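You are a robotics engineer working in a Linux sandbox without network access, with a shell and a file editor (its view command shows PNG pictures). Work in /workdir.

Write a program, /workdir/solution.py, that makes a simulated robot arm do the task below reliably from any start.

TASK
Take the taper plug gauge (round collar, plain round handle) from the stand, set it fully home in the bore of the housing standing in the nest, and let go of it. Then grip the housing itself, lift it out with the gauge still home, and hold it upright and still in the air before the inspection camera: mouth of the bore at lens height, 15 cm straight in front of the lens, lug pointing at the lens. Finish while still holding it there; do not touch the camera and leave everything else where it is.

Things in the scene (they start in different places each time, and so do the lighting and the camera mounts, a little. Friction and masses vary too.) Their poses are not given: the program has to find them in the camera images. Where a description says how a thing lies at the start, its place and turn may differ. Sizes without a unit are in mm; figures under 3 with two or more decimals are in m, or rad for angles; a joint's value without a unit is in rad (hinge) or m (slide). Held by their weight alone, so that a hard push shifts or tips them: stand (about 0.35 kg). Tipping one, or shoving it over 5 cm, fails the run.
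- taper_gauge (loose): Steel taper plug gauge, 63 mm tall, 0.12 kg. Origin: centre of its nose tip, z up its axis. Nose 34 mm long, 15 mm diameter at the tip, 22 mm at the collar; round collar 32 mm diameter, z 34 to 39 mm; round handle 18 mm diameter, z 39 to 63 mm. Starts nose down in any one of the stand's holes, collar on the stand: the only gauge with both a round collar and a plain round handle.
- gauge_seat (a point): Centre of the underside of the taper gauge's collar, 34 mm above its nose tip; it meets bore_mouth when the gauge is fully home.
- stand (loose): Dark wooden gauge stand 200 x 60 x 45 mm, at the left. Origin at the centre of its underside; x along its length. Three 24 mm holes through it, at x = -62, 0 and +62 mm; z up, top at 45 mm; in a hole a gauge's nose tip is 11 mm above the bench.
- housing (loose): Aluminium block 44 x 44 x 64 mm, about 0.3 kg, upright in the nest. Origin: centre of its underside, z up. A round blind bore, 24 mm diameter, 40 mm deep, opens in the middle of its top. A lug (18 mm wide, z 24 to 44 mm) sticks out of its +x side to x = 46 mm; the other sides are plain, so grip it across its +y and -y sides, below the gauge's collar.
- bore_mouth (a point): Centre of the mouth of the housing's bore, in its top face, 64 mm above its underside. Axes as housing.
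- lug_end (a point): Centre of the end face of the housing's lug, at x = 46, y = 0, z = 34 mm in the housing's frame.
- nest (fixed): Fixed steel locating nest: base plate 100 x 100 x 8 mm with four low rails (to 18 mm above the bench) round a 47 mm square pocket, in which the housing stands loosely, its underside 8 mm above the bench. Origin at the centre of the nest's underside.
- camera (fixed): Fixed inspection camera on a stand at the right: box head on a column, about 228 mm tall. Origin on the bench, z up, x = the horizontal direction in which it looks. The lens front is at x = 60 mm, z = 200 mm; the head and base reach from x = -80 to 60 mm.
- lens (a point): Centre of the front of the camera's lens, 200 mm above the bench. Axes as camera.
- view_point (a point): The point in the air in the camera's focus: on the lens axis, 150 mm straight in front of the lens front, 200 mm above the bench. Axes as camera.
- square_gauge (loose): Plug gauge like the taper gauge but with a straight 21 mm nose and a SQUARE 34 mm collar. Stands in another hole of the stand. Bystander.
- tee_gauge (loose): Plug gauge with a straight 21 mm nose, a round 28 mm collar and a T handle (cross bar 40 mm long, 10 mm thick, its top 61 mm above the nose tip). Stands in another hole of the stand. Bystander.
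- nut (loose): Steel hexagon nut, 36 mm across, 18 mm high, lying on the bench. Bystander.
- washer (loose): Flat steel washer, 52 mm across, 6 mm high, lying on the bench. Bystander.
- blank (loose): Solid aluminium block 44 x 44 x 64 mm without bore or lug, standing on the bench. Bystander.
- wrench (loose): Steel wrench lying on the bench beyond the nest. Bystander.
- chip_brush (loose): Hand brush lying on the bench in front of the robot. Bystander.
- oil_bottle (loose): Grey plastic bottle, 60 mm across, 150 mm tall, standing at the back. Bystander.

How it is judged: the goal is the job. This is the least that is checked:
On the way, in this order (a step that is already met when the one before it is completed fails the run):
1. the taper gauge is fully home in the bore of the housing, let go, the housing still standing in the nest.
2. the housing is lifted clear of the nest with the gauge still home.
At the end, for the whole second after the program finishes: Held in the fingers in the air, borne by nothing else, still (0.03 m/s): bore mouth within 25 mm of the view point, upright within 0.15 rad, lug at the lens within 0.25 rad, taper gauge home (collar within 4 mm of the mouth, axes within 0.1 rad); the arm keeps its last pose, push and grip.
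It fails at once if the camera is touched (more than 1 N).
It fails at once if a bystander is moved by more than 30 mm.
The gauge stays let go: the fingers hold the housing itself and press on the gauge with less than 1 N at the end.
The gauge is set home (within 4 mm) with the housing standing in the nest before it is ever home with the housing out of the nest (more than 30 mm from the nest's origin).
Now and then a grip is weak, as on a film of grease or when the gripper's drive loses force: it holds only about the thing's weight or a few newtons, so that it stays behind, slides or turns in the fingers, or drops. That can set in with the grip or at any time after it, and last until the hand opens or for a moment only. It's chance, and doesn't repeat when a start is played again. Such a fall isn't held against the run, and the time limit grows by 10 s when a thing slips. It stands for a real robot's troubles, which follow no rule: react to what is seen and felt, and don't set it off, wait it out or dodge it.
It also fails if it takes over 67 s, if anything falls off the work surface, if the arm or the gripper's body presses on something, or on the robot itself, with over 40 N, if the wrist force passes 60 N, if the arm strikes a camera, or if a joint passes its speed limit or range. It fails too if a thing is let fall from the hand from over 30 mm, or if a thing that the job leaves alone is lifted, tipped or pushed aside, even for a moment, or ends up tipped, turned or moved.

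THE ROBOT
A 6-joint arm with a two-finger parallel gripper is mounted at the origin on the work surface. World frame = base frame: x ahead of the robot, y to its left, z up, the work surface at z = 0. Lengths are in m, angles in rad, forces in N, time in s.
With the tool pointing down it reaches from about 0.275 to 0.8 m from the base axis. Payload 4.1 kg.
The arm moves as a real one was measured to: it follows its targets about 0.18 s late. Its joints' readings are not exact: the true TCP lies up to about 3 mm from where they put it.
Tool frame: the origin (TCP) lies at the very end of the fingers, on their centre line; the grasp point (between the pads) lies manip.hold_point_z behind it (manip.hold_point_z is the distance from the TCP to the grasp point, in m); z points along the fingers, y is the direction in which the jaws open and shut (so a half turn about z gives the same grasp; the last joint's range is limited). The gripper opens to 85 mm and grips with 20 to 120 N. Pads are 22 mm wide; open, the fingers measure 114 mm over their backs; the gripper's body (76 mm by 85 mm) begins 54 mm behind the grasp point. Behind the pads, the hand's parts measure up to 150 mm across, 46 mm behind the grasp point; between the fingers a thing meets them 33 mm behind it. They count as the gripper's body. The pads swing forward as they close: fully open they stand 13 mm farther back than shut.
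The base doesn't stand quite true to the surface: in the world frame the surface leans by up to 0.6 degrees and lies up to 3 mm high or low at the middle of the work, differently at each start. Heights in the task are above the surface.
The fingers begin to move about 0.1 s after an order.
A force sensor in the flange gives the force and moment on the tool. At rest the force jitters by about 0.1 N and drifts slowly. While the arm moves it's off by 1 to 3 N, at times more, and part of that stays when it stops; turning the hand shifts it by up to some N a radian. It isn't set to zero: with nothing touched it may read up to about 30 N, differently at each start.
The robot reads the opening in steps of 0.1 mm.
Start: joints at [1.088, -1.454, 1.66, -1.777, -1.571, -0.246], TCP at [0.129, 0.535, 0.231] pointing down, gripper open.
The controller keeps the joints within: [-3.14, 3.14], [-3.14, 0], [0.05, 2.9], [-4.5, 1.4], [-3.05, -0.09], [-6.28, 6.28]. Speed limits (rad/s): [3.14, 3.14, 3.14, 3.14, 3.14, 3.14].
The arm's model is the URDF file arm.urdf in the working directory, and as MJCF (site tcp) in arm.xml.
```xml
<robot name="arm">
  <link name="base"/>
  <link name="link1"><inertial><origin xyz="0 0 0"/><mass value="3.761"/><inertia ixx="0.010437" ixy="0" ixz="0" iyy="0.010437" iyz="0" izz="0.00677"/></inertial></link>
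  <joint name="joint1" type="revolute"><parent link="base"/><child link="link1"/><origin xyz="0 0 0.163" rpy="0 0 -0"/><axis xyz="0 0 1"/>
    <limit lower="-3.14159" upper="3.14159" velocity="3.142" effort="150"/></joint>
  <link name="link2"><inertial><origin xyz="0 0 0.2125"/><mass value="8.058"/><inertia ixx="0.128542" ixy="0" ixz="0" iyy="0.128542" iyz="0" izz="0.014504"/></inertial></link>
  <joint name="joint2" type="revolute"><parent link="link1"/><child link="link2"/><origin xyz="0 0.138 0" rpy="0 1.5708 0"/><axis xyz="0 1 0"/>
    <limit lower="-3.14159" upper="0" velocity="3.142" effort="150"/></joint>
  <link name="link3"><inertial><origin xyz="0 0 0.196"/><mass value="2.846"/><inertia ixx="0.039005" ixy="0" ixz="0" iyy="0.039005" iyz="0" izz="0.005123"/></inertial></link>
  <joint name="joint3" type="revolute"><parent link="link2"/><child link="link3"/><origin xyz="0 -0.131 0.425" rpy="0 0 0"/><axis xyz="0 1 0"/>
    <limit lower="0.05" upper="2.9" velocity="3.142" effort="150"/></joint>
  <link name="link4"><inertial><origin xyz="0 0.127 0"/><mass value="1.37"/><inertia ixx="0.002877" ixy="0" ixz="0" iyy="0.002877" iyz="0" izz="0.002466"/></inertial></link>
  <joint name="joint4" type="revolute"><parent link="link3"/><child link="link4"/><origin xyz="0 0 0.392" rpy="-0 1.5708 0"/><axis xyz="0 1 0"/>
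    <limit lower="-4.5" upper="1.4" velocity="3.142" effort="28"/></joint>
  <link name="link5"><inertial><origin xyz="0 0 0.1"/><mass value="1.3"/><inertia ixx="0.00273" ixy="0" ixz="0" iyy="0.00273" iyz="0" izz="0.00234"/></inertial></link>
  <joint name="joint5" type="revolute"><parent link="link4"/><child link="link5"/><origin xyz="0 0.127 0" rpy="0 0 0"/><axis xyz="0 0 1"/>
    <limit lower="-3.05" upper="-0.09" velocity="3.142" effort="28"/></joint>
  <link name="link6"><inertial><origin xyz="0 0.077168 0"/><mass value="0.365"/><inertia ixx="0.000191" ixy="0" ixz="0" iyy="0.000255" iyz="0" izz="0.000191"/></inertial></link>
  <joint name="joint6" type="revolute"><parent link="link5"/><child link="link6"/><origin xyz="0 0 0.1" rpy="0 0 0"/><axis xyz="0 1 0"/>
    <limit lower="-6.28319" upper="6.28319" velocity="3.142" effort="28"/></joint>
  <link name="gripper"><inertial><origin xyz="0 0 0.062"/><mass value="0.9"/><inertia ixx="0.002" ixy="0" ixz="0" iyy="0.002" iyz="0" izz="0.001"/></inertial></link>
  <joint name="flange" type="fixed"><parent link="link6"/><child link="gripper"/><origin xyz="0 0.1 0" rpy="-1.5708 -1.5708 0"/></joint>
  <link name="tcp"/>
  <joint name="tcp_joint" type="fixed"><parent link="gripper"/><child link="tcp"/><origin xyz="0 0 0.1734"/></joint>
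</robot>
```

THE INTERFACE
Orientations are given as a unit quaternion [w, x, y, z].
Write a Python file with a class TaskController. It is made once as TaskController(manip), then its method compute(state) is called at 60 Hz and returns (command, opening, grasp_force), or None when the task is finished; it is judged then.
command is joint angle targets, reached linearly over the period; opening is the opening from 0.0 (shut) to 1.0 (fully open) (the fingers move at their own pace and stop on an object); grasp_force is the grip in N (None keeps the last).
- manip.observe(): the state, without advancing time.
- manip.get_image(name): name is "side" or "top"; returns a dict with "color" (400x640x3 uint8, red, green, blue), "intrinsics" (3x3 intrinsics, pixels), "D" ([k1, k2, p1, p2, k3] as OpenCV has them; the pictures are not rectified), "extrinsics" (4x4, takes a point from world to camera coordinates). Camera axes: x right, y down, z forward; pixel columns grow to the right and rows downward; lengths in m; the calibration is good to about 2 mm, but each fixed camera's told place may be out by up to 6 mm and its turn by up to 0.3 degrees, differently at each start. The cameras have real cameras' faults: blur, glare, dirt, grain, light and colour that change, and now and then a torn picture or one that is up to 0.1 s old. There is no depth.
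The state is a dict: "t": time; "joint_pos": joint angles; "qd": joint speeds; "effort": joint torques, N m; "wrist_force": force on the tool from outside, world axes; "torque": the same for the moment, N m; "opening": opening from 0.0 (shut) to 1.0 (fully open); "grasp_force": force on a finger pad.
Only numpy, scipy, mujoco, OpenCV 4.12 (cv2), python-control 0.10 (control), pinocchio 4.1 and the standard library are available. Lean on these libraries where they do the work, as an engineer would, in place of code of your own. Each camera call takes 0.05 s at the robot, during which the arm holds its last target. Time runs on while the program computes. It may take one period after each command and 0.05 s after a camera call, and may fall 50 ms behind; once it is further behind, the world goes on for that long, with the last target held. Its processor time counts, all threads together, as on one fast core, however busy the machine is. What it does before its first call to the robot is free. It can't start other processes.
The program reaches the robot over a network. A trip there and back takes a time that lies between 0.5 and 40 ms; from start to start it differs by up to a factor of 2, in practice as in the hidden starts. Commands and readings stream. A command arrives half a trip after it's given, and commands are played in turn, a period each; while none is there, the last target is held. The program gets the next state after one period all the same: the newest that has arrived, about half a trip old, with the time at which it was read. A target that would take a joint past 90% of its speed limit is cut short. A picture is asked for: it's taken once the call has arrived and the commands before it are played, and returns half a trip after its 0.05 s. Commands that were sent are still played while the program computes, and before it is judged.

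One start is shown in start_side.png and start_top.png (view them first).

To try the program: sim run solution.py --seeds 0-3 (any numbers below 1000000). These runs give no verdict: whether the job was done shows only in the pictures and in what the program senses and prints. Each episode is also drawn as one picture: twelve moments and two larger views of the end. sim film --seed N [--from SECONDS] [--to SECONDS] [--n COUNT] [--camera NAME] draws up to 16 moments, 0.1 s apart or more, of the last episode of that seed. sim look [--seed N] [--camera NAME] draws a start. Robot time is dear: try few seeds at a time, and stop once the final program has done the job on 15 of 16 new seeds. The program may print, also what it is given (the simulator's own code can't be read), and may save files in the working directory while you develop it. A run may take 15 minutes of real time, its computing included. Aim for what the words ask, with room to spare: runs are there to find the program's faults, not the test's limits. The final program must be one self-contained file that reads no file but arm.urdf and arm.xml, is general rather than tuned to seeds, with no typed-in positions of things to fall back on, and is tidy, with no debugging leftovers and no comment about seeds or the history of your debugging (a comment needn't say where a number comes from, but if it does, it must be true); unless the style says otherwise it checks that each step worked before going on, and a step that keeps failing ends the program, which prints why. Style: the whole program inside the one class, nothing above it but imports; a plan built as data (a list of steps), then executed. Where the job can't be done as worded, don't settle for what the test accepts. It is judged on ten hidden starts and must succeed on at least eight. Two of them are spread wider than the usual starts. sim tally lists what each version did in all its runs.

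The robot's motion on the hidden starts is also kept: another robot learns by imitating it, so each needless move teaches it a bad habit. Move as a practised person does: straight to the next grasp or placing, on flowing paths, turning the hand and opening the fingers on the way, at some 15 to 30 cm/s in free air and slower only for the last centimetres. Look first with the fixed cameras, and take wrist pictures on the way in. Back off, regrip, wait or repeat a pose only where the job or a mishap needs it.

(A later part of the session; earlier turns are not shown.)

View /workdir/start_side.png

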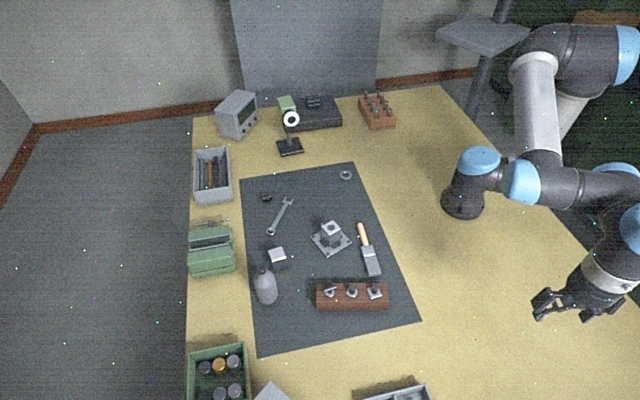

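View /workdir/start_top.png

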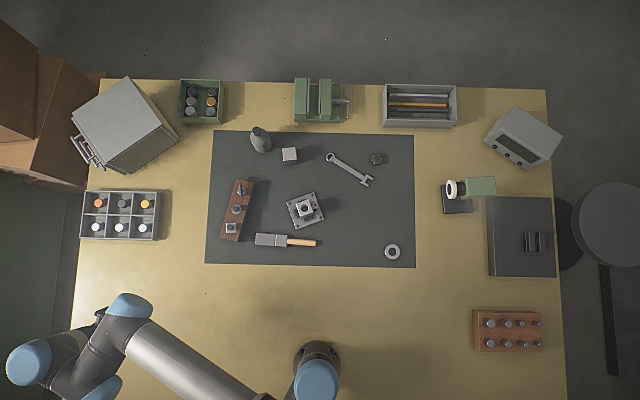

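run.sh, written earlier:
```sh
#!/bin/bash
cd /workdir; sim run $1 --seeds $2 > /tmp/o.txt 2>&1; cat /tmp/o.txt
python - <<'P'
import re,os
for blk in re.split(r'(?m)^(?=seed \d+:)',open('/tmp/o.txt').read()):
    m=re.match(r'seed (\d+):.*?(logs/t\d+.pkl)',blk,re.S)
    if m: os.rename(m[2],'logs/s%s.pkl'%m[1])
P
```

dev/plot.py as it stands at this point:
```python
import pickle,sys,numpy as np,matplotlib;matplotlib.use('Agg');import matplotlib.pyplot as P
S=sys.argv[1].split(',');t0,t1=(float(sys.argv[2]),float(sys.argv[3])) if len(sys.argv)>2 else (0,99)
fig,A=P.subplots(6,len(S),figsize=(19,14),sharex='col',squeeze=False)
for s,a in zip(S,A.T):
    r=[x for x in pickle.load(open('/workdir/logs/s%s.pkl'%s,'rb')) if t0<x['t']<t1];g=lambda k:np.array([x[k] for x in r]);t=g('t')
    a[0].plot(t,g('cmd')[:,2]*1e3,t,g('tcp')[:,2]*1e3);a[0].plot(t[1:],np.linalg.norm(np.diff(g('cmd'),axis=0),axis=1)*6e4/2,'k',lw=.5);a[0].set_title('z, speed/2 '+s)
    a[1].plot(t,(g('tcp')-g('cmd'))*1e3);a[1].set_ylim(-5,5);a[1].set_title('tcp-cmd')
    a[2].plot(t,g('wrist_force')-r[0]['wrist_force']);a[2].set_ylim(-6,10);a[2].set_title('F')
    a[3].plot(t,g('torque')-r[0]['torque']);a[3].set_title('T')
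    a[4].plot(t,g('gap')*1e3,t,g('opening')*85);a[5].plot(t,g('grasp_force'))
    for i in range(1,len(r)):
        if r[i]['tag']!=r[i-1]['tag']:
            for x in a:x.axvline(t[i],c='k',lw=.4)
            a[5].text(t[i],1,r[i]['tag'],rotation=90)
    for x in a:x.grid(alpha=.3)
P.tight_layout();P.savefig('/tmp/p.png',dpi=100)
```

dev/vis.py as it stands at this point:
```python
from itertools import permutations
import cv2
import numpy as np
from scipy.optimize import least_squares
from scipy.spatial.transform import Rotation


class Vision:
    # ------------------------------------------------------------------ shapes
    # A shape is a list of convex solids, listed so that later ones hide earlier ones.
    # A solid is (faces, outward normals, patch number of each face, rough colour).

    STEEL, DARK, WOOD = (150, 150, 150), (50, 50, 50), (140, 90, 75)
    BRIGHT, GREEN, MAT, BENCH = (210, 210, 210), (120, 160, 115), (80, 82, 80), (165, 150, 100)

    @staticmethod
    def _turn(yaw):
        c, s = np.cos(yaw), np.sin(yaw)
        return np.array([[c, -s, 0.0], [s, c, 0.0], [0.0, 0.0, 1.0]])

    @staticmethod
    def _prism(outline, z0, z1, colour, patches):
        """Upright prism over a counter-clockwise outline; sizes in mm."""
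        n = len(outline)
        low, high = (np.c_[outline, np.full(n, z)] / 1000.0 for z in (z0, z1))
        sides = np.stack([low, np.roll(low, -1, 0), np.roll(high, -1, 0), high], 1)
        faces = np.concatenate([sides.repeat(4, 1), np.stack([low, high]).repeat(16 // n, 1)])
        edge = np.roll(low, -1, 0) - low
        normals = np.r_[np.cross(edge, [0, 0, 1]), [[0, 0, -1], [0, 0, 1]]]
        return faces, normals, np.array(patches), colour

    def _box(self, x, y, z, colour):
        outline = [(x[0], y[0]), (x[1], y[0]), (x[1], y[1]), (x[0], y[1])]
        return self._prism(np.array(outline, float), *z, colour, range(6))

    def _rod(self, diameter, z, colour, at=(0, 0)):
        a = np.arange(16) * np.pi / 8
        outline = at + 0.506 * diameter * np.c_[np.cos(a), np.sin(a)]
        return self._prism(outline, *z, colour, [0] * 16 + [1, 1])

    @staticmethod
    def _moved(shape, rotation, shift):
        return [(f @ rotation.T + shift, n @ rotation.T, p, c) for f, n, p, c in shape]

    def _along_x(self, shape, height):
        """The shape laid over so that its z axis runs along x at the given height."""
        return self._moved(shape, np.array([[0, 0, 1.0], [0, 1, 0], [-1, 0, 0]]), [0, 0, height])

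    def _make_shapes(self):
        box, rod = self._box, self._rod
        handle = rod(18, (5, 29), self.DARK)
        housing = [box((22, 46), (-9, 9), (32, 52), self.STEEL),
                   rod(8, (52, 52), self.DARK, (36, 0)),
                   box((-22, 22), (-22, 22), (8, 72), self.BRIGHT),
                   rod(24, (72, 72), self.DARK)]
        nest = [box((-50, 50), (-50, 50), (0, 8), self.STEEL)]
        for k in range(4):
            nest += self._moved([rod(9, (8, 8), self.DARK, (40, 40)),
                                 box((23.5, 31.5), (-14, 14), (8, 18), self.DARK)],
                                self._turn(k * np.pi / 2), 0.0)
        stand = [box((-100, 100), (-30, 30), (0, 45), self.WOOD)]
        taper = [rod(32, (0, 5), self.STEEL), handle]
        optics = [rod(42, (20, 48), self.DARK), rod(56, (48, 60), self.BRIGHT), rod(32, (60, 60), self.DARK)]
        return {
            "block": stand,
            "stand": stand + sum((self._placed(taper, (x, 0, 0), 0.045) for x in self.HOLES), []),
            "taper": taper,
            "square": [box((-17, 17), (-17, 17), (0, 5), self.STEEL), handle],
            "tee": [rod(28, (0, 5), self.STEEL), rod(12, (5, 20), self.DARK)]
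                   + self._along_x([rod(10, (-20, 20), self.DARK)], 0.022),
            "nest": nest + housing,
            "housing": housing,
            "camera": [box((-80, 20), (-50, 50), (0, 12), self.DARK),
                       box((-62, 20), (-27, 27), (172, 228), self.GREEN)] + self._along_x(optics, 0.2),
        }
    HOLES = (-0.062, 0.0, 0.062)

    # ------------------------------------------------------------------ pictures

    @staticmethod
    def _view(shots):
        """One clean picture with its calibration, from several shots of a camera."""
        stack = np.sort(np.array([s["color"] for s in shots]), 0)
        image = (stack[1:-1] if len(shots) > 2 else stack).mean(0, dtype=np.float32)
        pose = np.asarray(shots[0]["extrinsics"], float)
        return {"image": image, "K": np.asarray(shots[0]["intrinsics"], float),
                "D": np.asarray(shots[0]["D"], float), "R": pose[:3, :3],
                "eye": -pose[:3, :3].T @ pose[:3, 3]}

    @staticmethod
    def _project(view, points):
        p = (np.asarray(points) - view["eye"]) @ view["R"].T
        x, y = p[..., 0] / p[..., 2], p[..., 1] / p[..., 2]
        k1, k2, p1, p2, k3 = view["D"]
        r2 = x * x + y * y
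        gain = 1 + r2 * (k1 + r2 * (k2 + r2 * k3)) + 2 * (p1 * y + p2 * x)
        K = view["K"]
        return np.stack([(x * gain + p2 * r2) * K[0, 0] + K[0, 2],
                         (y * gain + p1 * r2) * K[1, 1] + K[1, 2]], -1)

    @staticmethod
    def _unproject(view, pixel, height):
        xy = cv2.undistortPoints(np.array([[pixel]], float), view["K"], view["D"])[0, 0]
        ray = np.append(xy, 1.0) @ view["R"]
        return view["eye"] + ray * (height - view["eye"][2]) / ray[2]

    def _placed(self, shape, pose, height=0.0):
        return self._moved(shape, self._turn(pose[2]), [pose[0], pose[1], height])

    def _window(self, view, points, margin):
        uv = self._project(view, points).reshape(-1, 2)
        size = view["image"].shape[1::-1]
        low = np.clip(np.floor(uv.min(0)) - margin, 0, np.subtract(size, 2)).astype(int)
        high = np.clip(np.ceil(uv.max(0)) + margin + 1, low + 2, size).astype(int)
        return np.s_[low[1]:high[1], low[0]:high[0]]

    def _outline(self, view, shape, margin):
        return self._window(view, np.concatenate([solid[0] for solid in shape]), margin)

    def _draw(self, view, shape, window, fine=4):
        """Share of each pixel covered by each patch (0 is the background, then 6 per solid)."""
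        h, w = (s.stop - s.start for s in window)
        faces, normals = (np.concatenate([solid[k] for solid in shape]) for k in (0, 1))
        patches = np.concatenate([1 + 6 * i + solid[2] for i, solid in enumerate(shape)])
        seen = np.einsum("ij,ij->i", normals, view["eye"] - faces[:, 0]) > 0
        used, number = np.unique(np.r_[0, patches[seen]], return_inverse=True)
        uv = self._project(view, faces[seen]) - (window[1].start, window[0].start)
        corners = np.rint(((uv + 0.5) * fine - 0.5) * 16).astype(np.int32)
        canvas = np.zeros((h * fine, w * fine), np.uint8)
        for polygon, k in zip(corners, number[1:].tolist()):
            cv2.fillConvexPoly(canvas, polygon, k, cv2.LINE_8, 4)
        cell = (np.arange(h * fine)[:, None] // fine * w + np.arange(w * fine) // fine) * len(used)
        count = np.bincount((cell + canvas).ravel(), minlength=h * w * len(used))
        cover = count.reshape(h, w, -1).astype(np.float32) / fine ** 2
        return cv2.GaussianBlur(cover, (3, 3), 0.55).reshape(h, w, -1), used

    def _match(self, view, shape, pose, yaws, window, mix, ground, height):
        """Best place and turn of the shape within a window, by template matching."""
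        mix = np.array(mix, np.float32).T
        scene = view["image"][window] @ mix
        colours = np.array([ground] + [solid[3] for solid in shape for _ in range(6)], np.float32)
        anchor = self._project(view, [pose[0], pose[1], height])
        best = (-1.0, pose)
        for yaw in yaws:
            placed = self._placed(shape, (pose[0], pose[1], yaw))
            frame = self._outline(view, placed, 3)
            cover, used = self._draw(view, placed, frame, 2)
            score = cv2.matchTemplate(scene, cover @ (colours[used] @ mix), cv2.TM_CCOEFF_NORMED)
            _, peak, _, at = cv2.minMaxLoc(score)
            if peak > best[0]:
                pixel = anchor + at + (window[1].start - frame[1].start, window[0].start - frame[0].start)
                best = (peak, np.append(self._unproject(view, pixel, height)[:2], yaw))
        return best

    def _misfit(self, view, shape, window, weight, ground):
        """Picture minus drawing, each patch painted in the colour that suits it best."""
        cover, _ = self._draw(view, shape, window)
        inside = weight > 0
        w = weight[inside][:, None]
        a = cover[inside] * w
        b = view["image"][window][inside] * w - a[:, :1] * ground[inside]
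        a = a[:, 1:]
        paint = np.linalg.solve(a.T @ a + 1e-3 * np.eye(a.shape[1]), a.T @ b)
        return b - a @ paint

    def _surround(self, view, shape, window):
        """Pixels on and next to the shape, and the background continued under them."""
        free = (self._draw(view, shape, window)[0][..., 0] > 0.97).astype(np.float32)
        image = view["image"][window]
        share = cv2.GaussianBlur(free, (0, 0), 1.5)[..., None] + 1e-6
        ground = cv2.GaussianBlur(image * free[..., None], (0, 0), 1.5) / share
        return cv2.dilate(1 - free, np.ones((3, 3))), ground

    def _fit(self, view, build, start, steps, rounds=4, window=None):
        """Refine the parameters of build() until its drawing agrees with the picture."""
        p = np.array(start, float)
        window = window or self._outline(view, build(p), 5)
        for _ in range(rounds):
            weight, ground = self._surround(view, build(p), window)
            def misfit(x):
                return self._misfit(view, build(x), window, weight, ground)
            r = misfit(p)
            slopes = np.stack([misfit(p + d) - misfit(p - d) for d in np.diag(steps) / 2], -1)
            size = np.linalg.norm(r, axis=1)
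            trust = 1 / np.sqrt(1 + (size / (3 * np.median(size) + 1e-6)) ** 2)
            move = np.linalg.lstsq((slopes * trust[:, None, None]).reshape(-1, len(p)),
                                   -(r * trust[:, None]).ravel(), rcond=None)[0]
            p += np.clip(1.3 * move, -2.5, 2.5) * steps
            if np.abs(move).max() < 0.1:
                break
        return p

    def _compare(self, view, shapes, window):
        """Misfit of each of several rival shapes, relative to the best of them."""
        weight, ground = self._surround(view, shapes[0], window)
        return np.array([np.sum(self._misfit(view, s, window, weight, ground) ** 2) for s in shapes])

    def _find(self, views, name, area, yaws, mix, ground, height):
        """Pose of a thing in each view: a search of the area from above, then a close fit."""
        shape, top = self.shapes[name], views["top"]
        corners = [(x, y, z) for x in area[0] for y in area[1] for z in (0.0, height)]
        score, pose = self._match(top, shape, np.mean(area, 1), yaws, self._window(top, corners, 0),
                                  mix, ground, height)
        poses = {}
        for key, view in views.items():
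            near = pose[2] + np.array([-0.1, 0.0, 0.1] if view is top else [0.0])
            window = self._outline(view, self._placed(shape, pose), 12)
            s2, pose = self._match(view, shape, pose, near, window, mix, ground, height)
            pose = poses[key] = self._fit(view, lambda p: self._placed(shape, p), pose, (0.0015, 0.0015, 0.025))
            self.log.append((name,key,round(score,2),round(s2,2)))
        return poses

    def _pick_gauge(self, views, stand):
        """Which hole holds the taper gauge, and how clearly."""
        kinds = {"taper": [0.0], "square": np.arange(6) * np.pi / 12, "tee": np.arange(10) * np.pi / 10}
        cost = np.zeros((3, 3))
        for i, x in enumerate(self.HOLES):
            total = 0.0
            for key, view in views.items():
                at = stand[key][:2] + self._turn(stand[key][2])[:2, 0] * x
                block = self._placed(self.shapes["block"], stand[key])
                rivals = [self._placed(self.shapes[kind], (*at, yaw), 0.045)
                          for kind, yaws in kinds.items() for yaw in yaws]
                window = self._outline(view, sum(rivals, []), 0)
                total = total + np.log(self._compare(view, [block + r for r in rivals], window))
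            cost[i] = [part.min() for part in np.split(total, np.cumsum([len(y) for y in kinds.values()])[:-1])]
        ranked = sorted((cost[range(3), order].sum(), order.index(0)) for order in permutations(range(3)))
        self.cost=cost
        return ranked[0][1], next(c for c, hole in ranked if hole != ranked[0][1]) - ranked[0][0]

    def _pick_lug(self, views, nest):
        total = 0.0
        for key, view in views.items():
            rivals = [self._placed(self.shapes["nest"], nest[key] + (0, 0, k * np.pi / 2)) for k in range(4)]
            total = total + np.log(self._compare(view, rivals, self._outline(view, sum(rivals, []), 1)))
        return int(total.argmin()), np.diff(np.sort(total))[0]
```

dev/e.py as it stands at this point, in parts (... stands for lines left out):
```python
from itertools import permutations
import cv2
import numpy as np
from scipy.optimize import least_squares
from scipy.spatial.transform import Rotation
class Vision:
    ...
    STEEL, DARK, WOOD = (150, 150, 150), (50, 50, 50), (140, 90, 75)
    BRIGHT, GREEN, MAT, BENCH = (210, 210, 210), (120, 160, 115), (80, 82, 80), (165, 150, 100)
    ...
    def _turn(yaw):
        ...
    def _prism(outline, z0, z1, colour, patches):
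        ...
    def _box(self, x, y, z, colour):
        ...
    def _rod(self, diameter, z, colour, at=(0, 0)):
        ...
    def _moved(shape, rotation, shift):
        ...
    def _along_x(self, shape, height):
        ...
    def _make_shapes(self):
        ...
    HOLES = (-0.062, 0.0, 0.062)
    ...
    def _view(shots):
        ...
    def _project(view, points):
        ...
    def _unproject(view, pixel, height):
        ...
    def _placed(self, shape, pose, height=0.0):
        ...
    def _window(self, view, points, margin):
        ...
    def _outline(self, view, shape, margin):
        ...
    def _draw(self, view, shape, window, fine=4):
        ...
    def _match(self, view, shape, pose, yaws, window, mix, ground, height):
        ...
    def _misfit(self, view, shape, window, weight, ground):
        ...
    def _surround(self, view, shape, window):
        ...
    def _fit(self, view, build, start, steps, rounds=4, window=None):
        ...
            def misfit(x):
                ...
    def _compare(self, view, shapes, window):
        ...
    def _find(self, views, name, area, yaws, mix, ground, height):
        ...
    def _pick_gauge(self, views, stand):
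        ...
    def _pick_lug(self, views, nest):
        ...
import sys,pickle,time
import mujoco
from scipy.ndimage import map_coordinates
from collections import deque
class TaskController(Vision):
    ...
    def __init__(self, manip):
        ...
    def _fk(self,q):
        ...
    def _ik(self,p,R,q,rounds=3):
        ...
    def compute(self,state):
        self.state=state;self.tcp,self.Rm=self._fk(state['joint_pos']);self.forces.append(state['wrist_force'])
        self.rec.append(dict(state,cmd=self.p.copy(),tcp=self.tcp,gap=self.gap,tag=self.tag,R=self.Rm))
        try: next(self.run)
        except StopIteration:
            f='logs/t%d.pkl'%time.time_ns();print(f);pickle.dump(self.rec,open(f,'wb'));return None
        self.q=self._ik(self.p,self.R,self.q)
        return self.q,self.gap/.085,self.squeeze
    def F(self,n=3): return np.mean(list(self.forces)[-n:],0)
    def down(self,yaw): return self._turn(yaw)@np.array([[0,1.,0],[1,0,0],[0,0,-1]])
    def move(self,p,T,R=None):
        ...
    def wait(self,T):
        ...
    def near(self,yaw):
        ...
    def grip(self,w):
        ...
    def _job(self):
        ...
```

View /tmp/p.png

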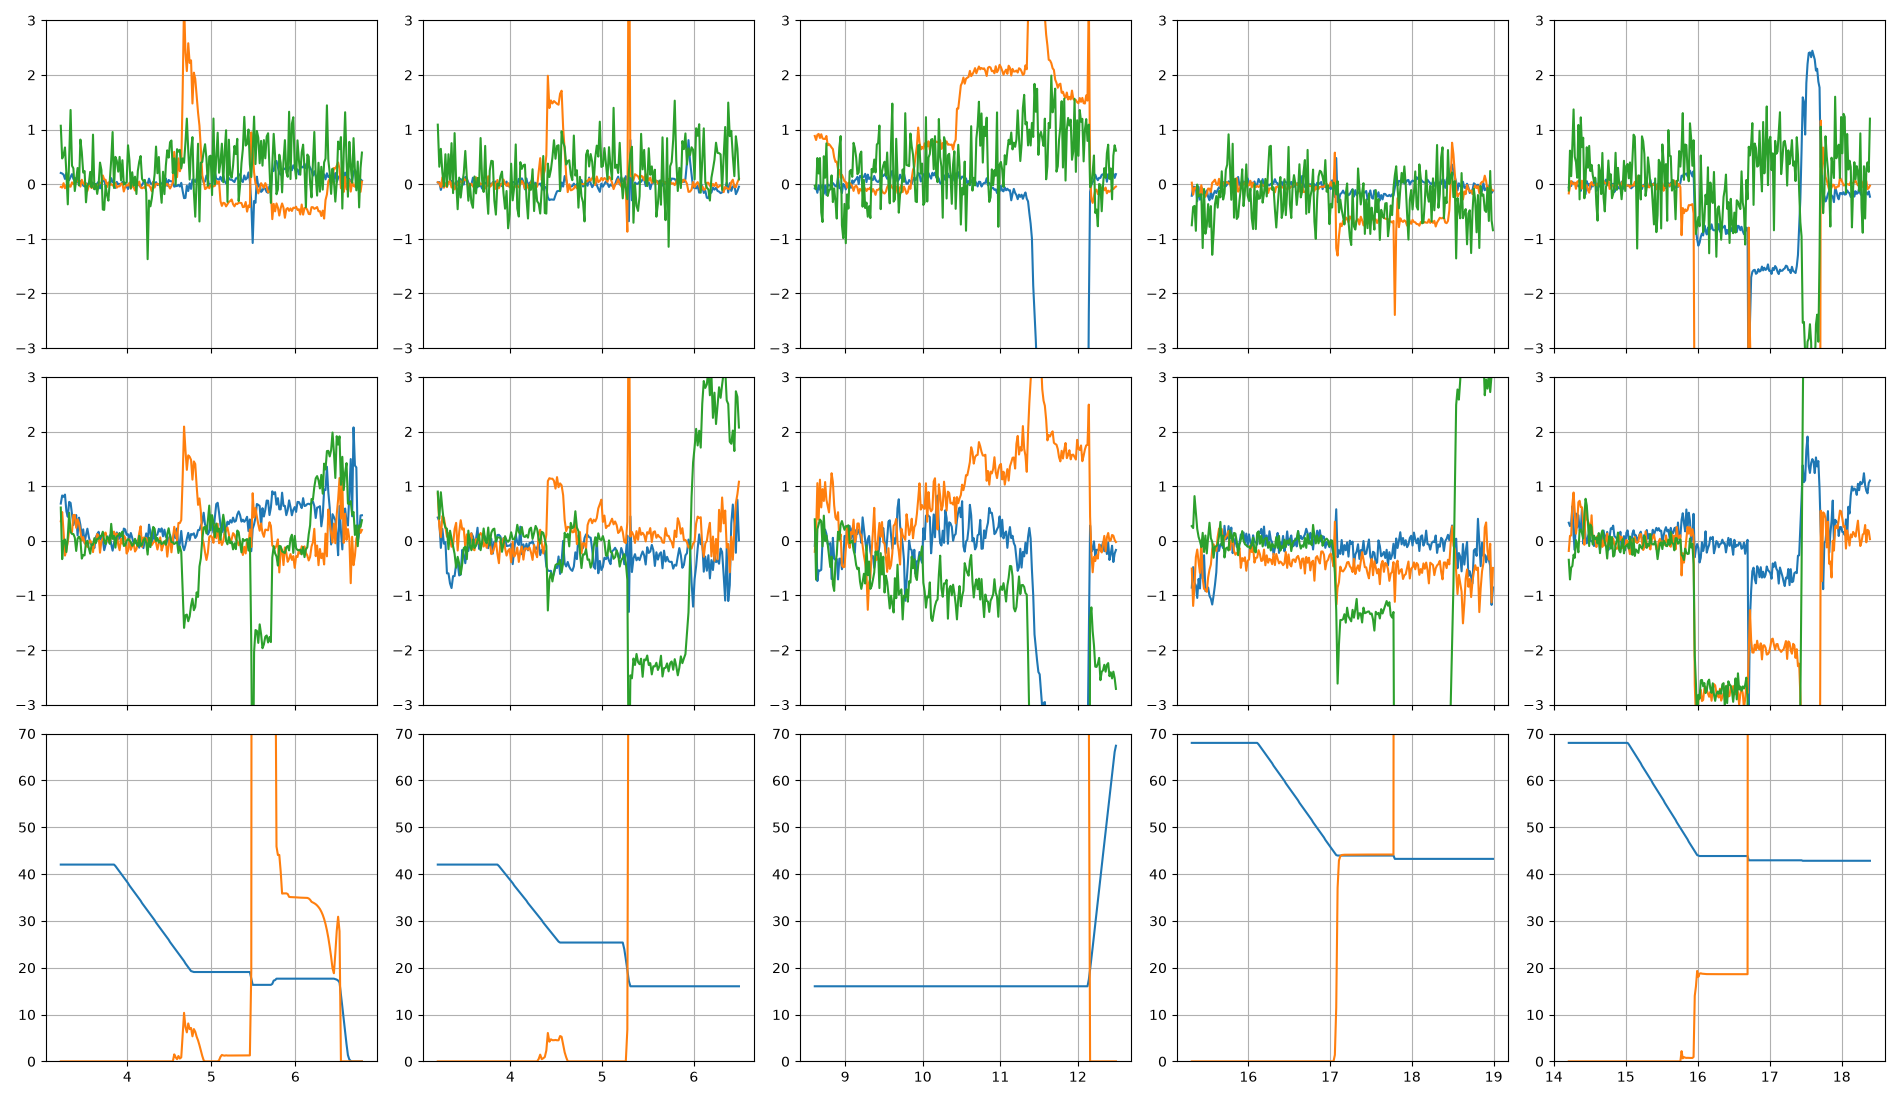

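```bash
cd /workdir; python - <<'E'
import pickle,numpy as np
from scipy.signal import lfilter
from scipy.optimize import least_squares
for s in (0,1):
    r=pickle.load(open('logs/s%s.pkl'%s,'rb'))[:600];c=np.array([x['cmd'] for x in r]);m=np.array([x['tcp'] for x in r]);c0=c[0];n=np.arange(len(c))
    def f(p):
        a=np.exp(-1/60/p[0]);y=lfilter([1-a],[1,-a],c-c0,axis=0)
        return (np.array([np.interp(n-p[1]*60,n,y[:,k]) for k in range(3)]).T+c0-m).ravel()
    o=least_squares(f,[.1,.05]);print(o.x,np.abs(o.fun).max())
E
cat > dev/head.py <<'E'
"""Seat the taper gauge in the housing, then hold the housing before the inspection camera."""
from collections import Counter, deque
from itertools import permutations

import cv2
import mujoco
import numpy as np
from scipy.ndimage import convolve1d, map_coordinates
from scipy.optimize import least_squares
from scipy.spatial.transform import Rotation


class TaskController:
    """Looks with the two fixed cameras, builds a list of steps and executes it.

    Each step is a generator that yields once per control period and raises Mishap if it did
    not work; the plan is then built anew from wherever the job stands.
    """

    class Mishap(Exception):
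        """A step did not work. `remedy` names the plan to go on with."""

        def __init__(self, why, remedy):
            super().__init__(why)
            self.remedy = remedy

    PERIOD = 1 / 60
    TRIES = 4                       # failures of one step before giving up
    UP = np.array([0.0, 0.0, 1.0])

    # Parts (m)
    HOLES = (-0.062, 0.0, 0.062)
    STAND_TOP, MOUTH_HEIGHT, NEST_FLOOR = 0.045, 0.072, 0.008
    NOSE, HANDLE_WIDTH, HOUSING_WIDTH = 0.034, 0.018, 0.044
    LENS_HEIGHT, VIEW_DISTANCE = 0.200, 0.210

    # Hand and arm
    STROKE, SQUEEZE = 0.085, 50.0
    GAUGE_GRIP = 0.0115             # TCP above the collar's underside
    HOUSING_GRIP = 0.019            # TCP below the bore's mouth
    LEVER = 0.25                    # wrist moment per newton of side force on the fingertips
    LEAD = 0.08                     # s of the arm's lag that is made up by aiming ahead
    FAST, BRISK, NEAR, TURN_RATE = 0.27, 0.16, 0.06, 1.9

    def __init__(self, manip):
        cv2.setNumThreads(1)
        self.manip = manip
        self.model = mujoco.MjModel.from_xml_path("arm.xml")
        self.data = mujoco.MjData(self.model)
        self.shapes = self._make_shapes()
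        self.state = manip.observe()
        self.joints = np.array(self.state["joint_pos"])
        self.point, self.attitude = self._forward(self.joints)      # where the TCP should be
        self.tcp = self.point.copy()                                # where it is
        self.velocity = np.zeros(3)
        self.gap, self.squeeze = self.STROKE, self.SQUEEZE
        self.wrenches = deque(maxlen=24)
        self.job = self._execute()

    def compute(self, state):
        self.state = state
        self.tcp = self._forward(state["joint_pos"])[0]
        self.wrenches.append(np.r_[state["wrist_force"], state["torque"]])
        if next(self.job, "finished") == "finished":
            return None
        self.joints = self._inverse(self.point + self.LEAD * self.velocity, self.attitude, self.joints)
        return self.joints, self.gap / self.STROKE, self.squeeze

    # ------------------------------------------------------------------ plan

    def _plan(self, remedy):
        """The steps that are left, as (name, action, arguments)."""
        seat = [("reach for the gauge", self._reach_gauge, ()),
                ("grip the gauge", self._grip, ("gauge", self.HANDLE_WIDTH)),
                ("set the gauge home", self._seat_gauge, ()),
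                ("let go of the gauge", self._let_go, ())]
        show = [("reach for the housing", self._reach_housing, ()),
                ("grip the housing", self._grip, ("housing", self.HOUSING_WIDTH)),
                ("bring the housing before the camera", self._present, ()),
                ("check the hold", self._check_hold, ())]
        return {"survey": [("survey the bench", self._survey, ())] + seat + show,
                "gauge": seat + show,
                "housing": show}[remedy]

    def _execute(self):
        plan, failures = self._plan("survey"), Counter()
        while plan:
            self.step, action, arguments = plan.pop(0)
            try:
                yield from action(*arguments)
            except self.Mishap as mishap:
                self._halt()
                failures[self.step] += 1
                print(f"{self.state['t']:.1f} s, {self.step}: {mishap}")
                if mishap.remedy is None or failures[self.step] >= self.TRIES:
                    print(f"Giving up: could not {self.step}.")
                    return
                plan = self._plan(mishap.remedy)
        print("Done: the housing is before the camera with the gauge home.")

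    # ------------------------------------------------------------------ steps

    def _survey(self):
        """Find the gauge, the housing and the inspection camera."""
        views = self._look()
        stand = self._find(views, "stand", ((0.2, 0.85), (0.0, 0.6)), np.arange(18) * np.pi / 18,
                           [(1, -1.5, 0.5)], self.MAT, self.STAND_TOP)
        nest = self._find(views, "nest", ((0.25, 0.8), (-0.35, 0.35)), np.arange(8) * np.pi / 16 - 2.3,
                          [(1, 1, 1)], self.MAT, 0.03)
        camera = self._find(views, "camera", ((0.25, 0.8), (-0.7, -0.15)), np.arange(16) * np.pi / 16,
                            [(-3, 3, 0), (0, 0, 1)], self.BENCH, self.LENS_HEIGHT)
        hole = self._taper_hole(views, stand)
        quarter = self._lug_side(views["top"], nest["top"])
        gauge = {k: pose[:2] + self._turn(pose[2])[:2, 0] * hole for k, pose in stand.items()}
        housing = {k: self._fit(view, lambda p: self._placed(self.shapes["nest"], p),
                                nest[k] + (0, 0, quarter), self.POSE_STEPS) for k, view in views.items()}
        seat, mouth, head = self._fuse(views, [(gauge, self.STAND_TOP), (housing, self.MOUTH_HEIGHT),
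                                               (camera, self.LENS_HEIGHT)])
        stand_yaw, housing_yaw, camera_yaw = (np.mean([pose[2] for pose in thing.values()])
                                              for thing in (stand, housing, camera))
        self.views, self.seen = views, {"stand": stand, "nest": housing, "gauge": gauge, "camera": camera}
        self.places = {"gauge": seat, "housing": mouth,
                       "view": head + self.VIEW_DISTANCE * self._turn(camera_yaw)[:, 0]}
        self.yaws = {"gauge": stand_yaw, "housing": housing_yaw, "view": camera_yaw + np.pi}
        yield

    def _reach_gauge(self):
        grasp = self.places["gauge"] + self.GAUGE_GRIP * self.UP
        yield from self._reach(grasp, self._hand_down(self.yaws["gauge"] + np.pi / 2),
                               self.HANDLE_WIDTH + 0.026, 0.06)

    def _reach_housing(self):
        grasp = self.places["housing"] - self.HOUSING_GRIP * self.UP
        yield from self._reach(grasp, self._hand_down(self.yaws["housing"] + np.pi / 2),
                               self.HOUSING_WIDTH + 0.028, 0.03)

    def _reach(self, grasp, attitude, gap, clearance):
        """Turn and open the hand on the way, and come down round the thing."""
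        self.gap = gap
        while self._opening() < gap - 0.02:
            yield
        legs = [(grasp + clearance * self.UP, attitude, self.FAST),
                (grasp + 0.025 * self.UP, attitude, self.BRISK),
                (grasp, attitude, self.NEAR)]
        for _ in self._sweep(legs):
            yield
            if self._jolt()[2] > 6.0:
                if self.tcp[2] > grasp[2] + 0.008:
                    raise self.Mishap("the hand met something on the way", None)
                self._halt()
                yield from self._sweep([(self.point + 0.003 * self.UP, attitude, self.NEAR)], 0.2)
                break

    def _grip(self, thing, width):
        """Close gently, centre the hand on the thing from the first touch, then squeeze."""
        jaw, rest, touched, offset = self.attitude[:, 1], self._wrench(4), None, 0.0
        while self._opening() > width + 0.001:
            self.gap = max(self.gap - 0.036 * self.PERIOD, width - 0.001)
            yield
            push = self._side_force(rest) @ jaw
            if self.state["grasp_force"] > 0.03 or abs(push) > 0.5:
                touched = touched or self._opening()
                if abs(push) > 0.25:
                    offset = np.sign(push) * (touched - width) / 2
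                    break
            else:
                rest += 0.1 * (self._wrench(1) - rest)
        self.offset = offset
        if abs(offset) > 0.014:
            raise self.Mishap("the fingers met something too wide", None)
        if abs(offset) > 0.0006:
            start = self.gap
            for done in self._sweep([(self.point + offset * jaw, self.attitude, 0.04)], 0.2):
                self.gap = start + (width - start) * done ** 2
                yield
            for place in self.places.values():
                place += offset * jaw
        self.gap, self.squeeze, firm = 0.0, self.SQUEEZE, 0
        self.weightless = rest[2]
        for _ in range(45):
            yield
            firm = firm + 1 if self._firm() else 0
            if firm == 5:
                break
        if abs(self._opening() - width) > 0.005:
            raise self.Mishap(f"the fingers closed to {1000 * self._opening():.0f} mm", None)
        if not self._firm():
            raise self.Mishap("the grip is weak", thing)

    def _seat_gauge(self):
        """Lift the gauge, carry it over and lower it into the bore until the collar bears."""
        start, attitude = self.point.copy(), self.attitude
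        home = self.places["housing"] + start - self.places["gauge"]
        entry = home + self.NOSE * self.UP
        over = entry[2] + 0.04
        way = [np.append((start + share * (home - start))[:2], over) for share in (0.15, 0.87)]
        legs = [(start + 0.055 * self.UP, attitude, 0.13), (way[0], attitude, 0.22), (way[1], attitude, self.FAST),
                (entry + 0.022 * self.UP, attitude, self.BRISK), (entry + 0.007 * self.UP, attitude, self.NEAR),
                (home + 0.004 * self.UP, attitude, 0.03), (home - 0.014 * self.UP, attitude, 0.012)]
        rest = None
        for _ in self._sweep(legs):
            yield
            if self._opening() < self.HANDLE_WIDTH - 0.007:
                raise self.Mishap("the gauge slipped out", "gauge" if np.linalg.norm((self.tcp - start)[:2]) < 0.004 else None)
            if np.linalg.norm((self.point - home)[:2]) > 0.008:
                continue
            if rest is None or self.tcp[2] > entry[2]:
                rest = self._wrench(4)
            push = self._side_force(rest)
            size = np.linalg.norm(push)
            if size > 0.3:
                self.point += push / size * min(0.004 * (size - 0.3), 0.006) * self.PERIOD
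            if self._jolt()[2] > 4.5:
                break
        else:
            raise self.Mishap("the collar never came to bear", None)
        self._halt()
        self.seat_error = self.tcp - home
        if self.tcp[2] > home[2] + 0.02:
            raise self.Mishap("the nose met the rim", None)
        self.places["housing"][:2] += (self.tcp - home)[:2]

    def _let_go(self):
        self.gap = self.HOUSING_WIDTH + 0.028
        for _ in range(60):
            yield
            if self._opening() > 0.024 and self.state["grasp_force"] < 1.0:
                return
        raise self.Mishap("the fingers did not open", None)

    def _present(self):
        """Lift the housing out and carry it to the view point, turning the lug to the lens."""
        start = self.point.copy()
        turn = self._turn(self.yaws["view"] - self.yaws["housing"])
        goal = self.places["view"] + turn @ (start - self.places["housing"])
        way = np.append((start + 0.15 * (goal - start))[:2], start[2] + 0.085)
        legs = [(start + 0.04 * self.UP, self.attitude, 0.11), (way, self.attitude, 0.2),
                (goal, turn @ self.attitude, 0.22)]
        for _ in self._sweep(legs):
            yield
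            if self._opening() < self.HOUSING_WIDTH - 0.008:
                raise self.Mishap("the housing slipped out", "housing" if np.linalg.norm((self.tcp - start)[:2]) < 0.002 else None)

    def _check_hold(self):
        for _ in range(12):
            yield
        if not self._firm():
            raise self.Mishap("the grip is weak", None)

    # ------------------------------------------------------------------ moving and feeling

    def _forward(self, joints):
        self.data.qpos[:] = joints
        mujoco.mj_kinematics(self.model, self.data)
        tcp = self.data.site("tcp")
        return tcp.xpos.copy(), tcp.xmat.reshape(3, 3).copy()

    def _inverse(self, point, attitude, joints):
        jacobian = np.zeros((6, 6))
        for _ in range(3):
            at, facing = self._forward(joints)
            mujoco.mj_comPos(self.model, self.data)
            mujoco.mj_jacSite(self.model, self.data, jacobian[:3], jacobian[3:], self.model.site("tcp").id)
            error = np.r_[point - at, Rotation.from_matrix(attitude @ facing.T).as_rotvec()]
            joints = joints + np.linalg.solve(jacobian.T @ jacobian + 1e-5 * np.eye(6), jacobian.T @ error)
        low, high = self.model.jnt_range.T
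        return np.clip(joints, low + 0.02, high - 0.02)

    def _hand_down(self, jaw_yaw):
        """Fingers down and jaws along the given heading, by the shorter turn."""
        now = np.arctan2(self.attitude[1, 1], self.attitude[0, 1])
        yaw = now + (jaw_yaw - now + np.pi / 2) % np.pi - np.pi / 2
        return self._turn(yaw) @ np.array([[0, 1.0, 0], [1, 0, 0], [0, 0, -1]])

    def _sweep(self, legs, blend=0.45):
        """Run through (point, attitude, speed) legs without stopping; yields the share done.

        The legs are smoothed over `blend` seconds, which rounds corners and changes of speed.
        Corrections made to self.point on the way are kept.
        """
        origin, knots, times = self.attitude, [np.r_[self.point, 0, 0, 0]], [0.0]
        for point, attitude, speed in legs:
            knots.append(np.r_[point, Rotation.from_matrix(attitude @ origin.T).as_rotvec()])
            length, angle = np.linalg.norm((knots[-1] - knots[-2]).reshape(2, 3), axis=1)
            times.append(times[-1] + max(length / speed, angle / self.TURN_RATE, 1e-4))
        kernel = np.hanning(2 * round(blend / 2 / self.PERIOD) + 1)
        clock = np.arange(-blend / 2, times[-1] + blend / 2 + self.PERIOD, self.PERIOD)
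        path = np.stack([np.interp(clock, times, column) for column in np.transpose(knots)], 1)
        path = convolve1d(path, kernel / kernel.sum(), axis=0, mode="nearest")
        attitudes = Rotation.from_rotvec(path[:, 3:]).as_matrix() @ origin
        for k, move in enumerate(np.diff(path[:, :3], axis=0), 1):
            self.point, self.velocity, self.attitude = self.point + move, move / self.PERIOD, attitudes[k]
            yield k / (len(path) - 1)
        self.velocity = np.zeros(3)

    def _halt(self):
        """Stay where the hand is now."""
        self.point, self.velocity = self.tcp.copy(), np.zeros(3)

    def _opening(self):
        return self.state["opening"] * self.STROKE

    def _firm(self):
        return self.state["grasp_force"] > 0.5 * self.SQUEEZE

    def _wrench(self, count):
        return np.mean(list(self.wrenches)[-count:], 0)

    def _jolt(self):
        """Change of the wrist force over the last third of a second."""
        return (self._wrench(2) - np.mean(list(self.wrenches)[:8], 0))[:3]

    def _side_force(self, rest):
        """Force across the fingertips, from the wrist moment: it is the steadier reading."""
        return np.cross((self._wrench(2) - rest)[3:], self.attitude[:, 2]) / self.LEVER

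E
python - <<'E'
s=open('dev/vis.py').read()
s=s[s.index('    # ------------------------------------------------------------------ shapes'):s.index('    def _pick_lug')]
s=s.replace("    HOLES = (-0.062, 0.0, 0.062)\n","").replace("(36, 0)","(38, 0)").replace("_pick_gauge","_taper_hole")
s=s.replace("            self.log.append((name,key,round(score,2),round(s2,2)))\n","").replace("(0.0015, 0.0015, 0.025)","self.POSE_STEPS")
s=s.replace("    @staticmethod\n    def _turn","    POSE_STEPS = (0.0015, 0.0015, 0.025)\n\n    @staticmethod\n    def _turn")
s=s[:s.index("        self.cost=cost")]+'''        best, hole = ranked[0]
        if next(total for total, other in ranked if other != hole) - best < 0.15:
            raise self.Mishap("the gauges cannot be told apart", "survey")
        return self.HOLES[hole]

    def _lug_side(self, view, pose):
        """The quarter turn that puts the lug right: its top is bright with a small dark hole."""
        shade = np.log(view["image"].mean(2) + 10)
        a = np.arange(8) * np.pi / 4
        probe = np.r_[[[0, 0, 0]], 0.007 * np.c_[np.cos(a), np.sin(a), np.zeros(8)]]
        spots = np.mgrid[35:42, -3:4, 52:53].reshape(3, -1, 1).transpose(1, 2, 0) / 1000 + probe
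        contrast = []
        for k in range(4):
            uv = self._project(view, spots @ self._turn(pose[2] + k * np.pi / 2).T + (pose[0], pose[1], 0))
            level = map_coordinates(shade, [uv[..., 1], uv[..., 0]], order=1)
            contrast.append(np.max(np.sort(level[:, 1:])[:, :3].mean(1) - level[:, 0]))
        if np.diff(np.sort(contrast))[-1] < 0.1:
            raise self.Mishap("the lug cannot be made out", "survey")
        return ((np.argmax(contrast) + 1) % 4 - 1) * np.pi / 2

    def _look(self, count=3):
        shots = [{key: self.manip.get_image(key) for key in ("top", "side")} for _ in range(count)]
        return {key: self._view([shot[key] for shot in shots]) for key in ("top", "side")}

    def _fuse(self, views, things):
        """World points of things seen in both views, given as (place per view, height).

        The errors of the camera mounts and the lie of the bench are estimated along with them.
        """
        heights = np.array([height for _, height in things])
        seen = {k: np.c_[[place[k][:2] for place, _ in things], heights] for k in views}
        spread = np.r_[np.tile([0.003] * 3 + [0.0025] * 3, 2), 0.002, 0.005, 0.005]
        middle = seen["top"][:, :2].mean(0)

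        def points(x):
            level, *lean = x[12:15] * spread[12:]
            xy = seen["top"][:, :2] + x[15:].reshape(-1, 2) / 1000
            return np.c_[xy, heights + level + (xy - middle) @ lean]

        def residuals(x):
            out = [x[:15]]
            for (k, view), error in zip(views.items(), (x[:12] * spread[:12]).reshape(2, 6)):
                true = dict(view, eye=view["eye"] + error[:3], R=cv2.Rodrigues(error[3:])[0] @ view["R"])
                out.append((self._project(true, points(x)) - self._project(view, seen[k])).ravel()
                           / self.PIXEL_NOISE[k])
            return np.concatenate(out)

        return points(least_squares(residuals, np.zeros(15 + 2 * len(things)), method="lm").x)
    PIXEL_NOISE = {"top": 0.2, "side": 0.4}
'''
open('solution.py','w').write(open('dev/head.py').read()+s)
E
cat > dev/tail.py <<'E'


import pickle, time
_Base = TaskController
class TaskController(_Base):
    def __init__(s, manip):
        s.rec=[];s.step='';s.shots=[];s.last=''
        gi=manip.get_image
        class M:
            observe=staticmethod(manip.observe);hold_point_z=manip.hold_point_z
            def get_image(_,n):
                im=gi(n);s.shots.append((s.state['t'],n,im));return im
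        super().__init__(M())
    def compute(s,state):
        out=super().compute(state)
        s.rec.append(dict(state,cmd=s.point.copy(),tcp=s.tcp,gap=s.gap,tag=s.step,R=s.attitude))
        if s.step!=s.last or out is None:
            if s.last.startswith('survey') and hasattr(s,'places'):
                print('places',{k:v.round(4).tolist() for k,v in s.places.items()},np.round(list(s.yaws.values()),2));s.p0={k:v.copy() for k,v in s.places.items()}
            if s.last.startswith('grip'): print('  %.1f offset'%state['t'],(getattr(s,'offset',0)*s.attitude[:,1]*1e3).round(1),'open %.1f'%(s._opening()*1e3))
            if s.last.startswith('set') and hasattr(s,'seat_error'): print('  %.1f seat'%state['t'],(s.seat_error*1e3).round(1))
            s.last=s.step
        if out is None:
            s._look(2)
            f='logs/t%d.pkl'%time.time_ns();print(f)
            s.rec[0]['extra']={k:getattr(s,k,None) for k in('shots','seen','p0','places','yaws')}
            pickle.dump(s.rec,open(f,'wb'))
        return out
E
cat solution.py dev/tail.py > dev/e.py; dev/run.sh dev/e.py 0-3; python dev/plot.py 0,1
```

View /tmp/p.png

```text
[0.09996578 0.07848005] 0.001492776387953032
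[0.10045282 0.07813697] 0.0019450356283855497
seed 0: ran (15.01 s, 0.31 s of it while the program computed)
  peaks (forces smoothed over 0.04 s; joint_speed as a share of its limit): {'wrist_N': 12.78, 'joint_speed': 0.59}
  printed:
    places {'gauge': [0.4723, 0.2851, 0.047], 'housing': [0.4844, -0.0486, 0.0723], 'view': [0.449, -0.2145, 0.1983]} [ 2.91 -2.17  4.82]
      4.3 offset [-0.1 -0.5  0. ] open 15.9
      8.4 seat [ 0.2 -0.1  0.2]
      11.5 offset [ 1.  -0.7  0. ] open 42.7
    Done: the housing is before the camera with the gauge home.
    logs/t1799217760608471015.pkl
seed 1: ran (15.26 s, 0.1 s of it while the program computed)
  peaks (forces smoothed over 0.04 s; joint_speed as a share of its limit): {'wrist_N': 10.7, 'joint_speed': 0.6}
  printed:
    places {'gauge': [0.4683, 0.2977, 0.0458], 'housing': [0.5105, -0.0924, 0.0724], 'view': [0.5056, -0.2719, 0.2]} [ 0.23 -1.3   4.94]
      4.2 offset [ 1.1 -4.9  0. ] open 15.6
      8.5 seat [ 0.2 -0.6  0.5]
      11.8 offset [ 2.1  0.6 -0. ] open 42.6
    Done: the housing is before the camera with the gauge home.
    logs/t1799217762811432141.pkl
seed 2: ran (15.48 s, 0.12 s of it while the program computed)
  peaks (forces smoothed over 0.04 s; joint_speed as a share of its limit): {'wrist_N': 25.9, 'joint_speed': 0.6}
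  printed:
    places {'gauge': [0.5031, 0.2921, 0.0461], 'housing': [0.499, -0.0704, 0.0714], 'view': [0.6122, -0.242, 0.1977]} [ 2.93 -1.82  4.56]
      4.4 offset [-0.7 -3.5  0. ] open 15.7
      8.6 seat [-0.1 -0.4 -0.5]
      11.9 offset [-4.7  1.2 -0. ] open 42.6
    Done: the housing is before the camera with the gauge home.
    logs/t1799217758799648904.pkl
seed 3: ran (15.96 s, 0.25 s of it while the program computed)
  peaks (forces smoothed over 0.04 s; joint_speed as a share of its limit): {'wrist_N': 12.56, 'joint_speed': 0.59}
  printed:
    places {'gauge': [0.5894, 0.3059, 0.0441], 'housing': [0.495, 0.078, 0.0714], 'view': [0.6174, -0.2269, 0.2006]} [ 0.04 -1.92  4.53]
      4.8 offset [-0.   0.8  0. ] open 15.7
      8.7 seat [ 0.  -0.  -1.4]
      11.8 offset [ 0.6 -0.2 -0. ] open 42.5
    Done: the housing is before the camera with the gauge home.
    logs/t1799217756819333623.pkl
seed 0 drawn, picture: /workdir/pics/film_26_0.png
seed 1 drawn, picture: /workdir/pics/film_26_1.png
seed 2 drawn, picture: /workdir/pics/film_26_2.png
seed 3 drawn, picture: /workdir/pics/film_26_3.png
4 run
```

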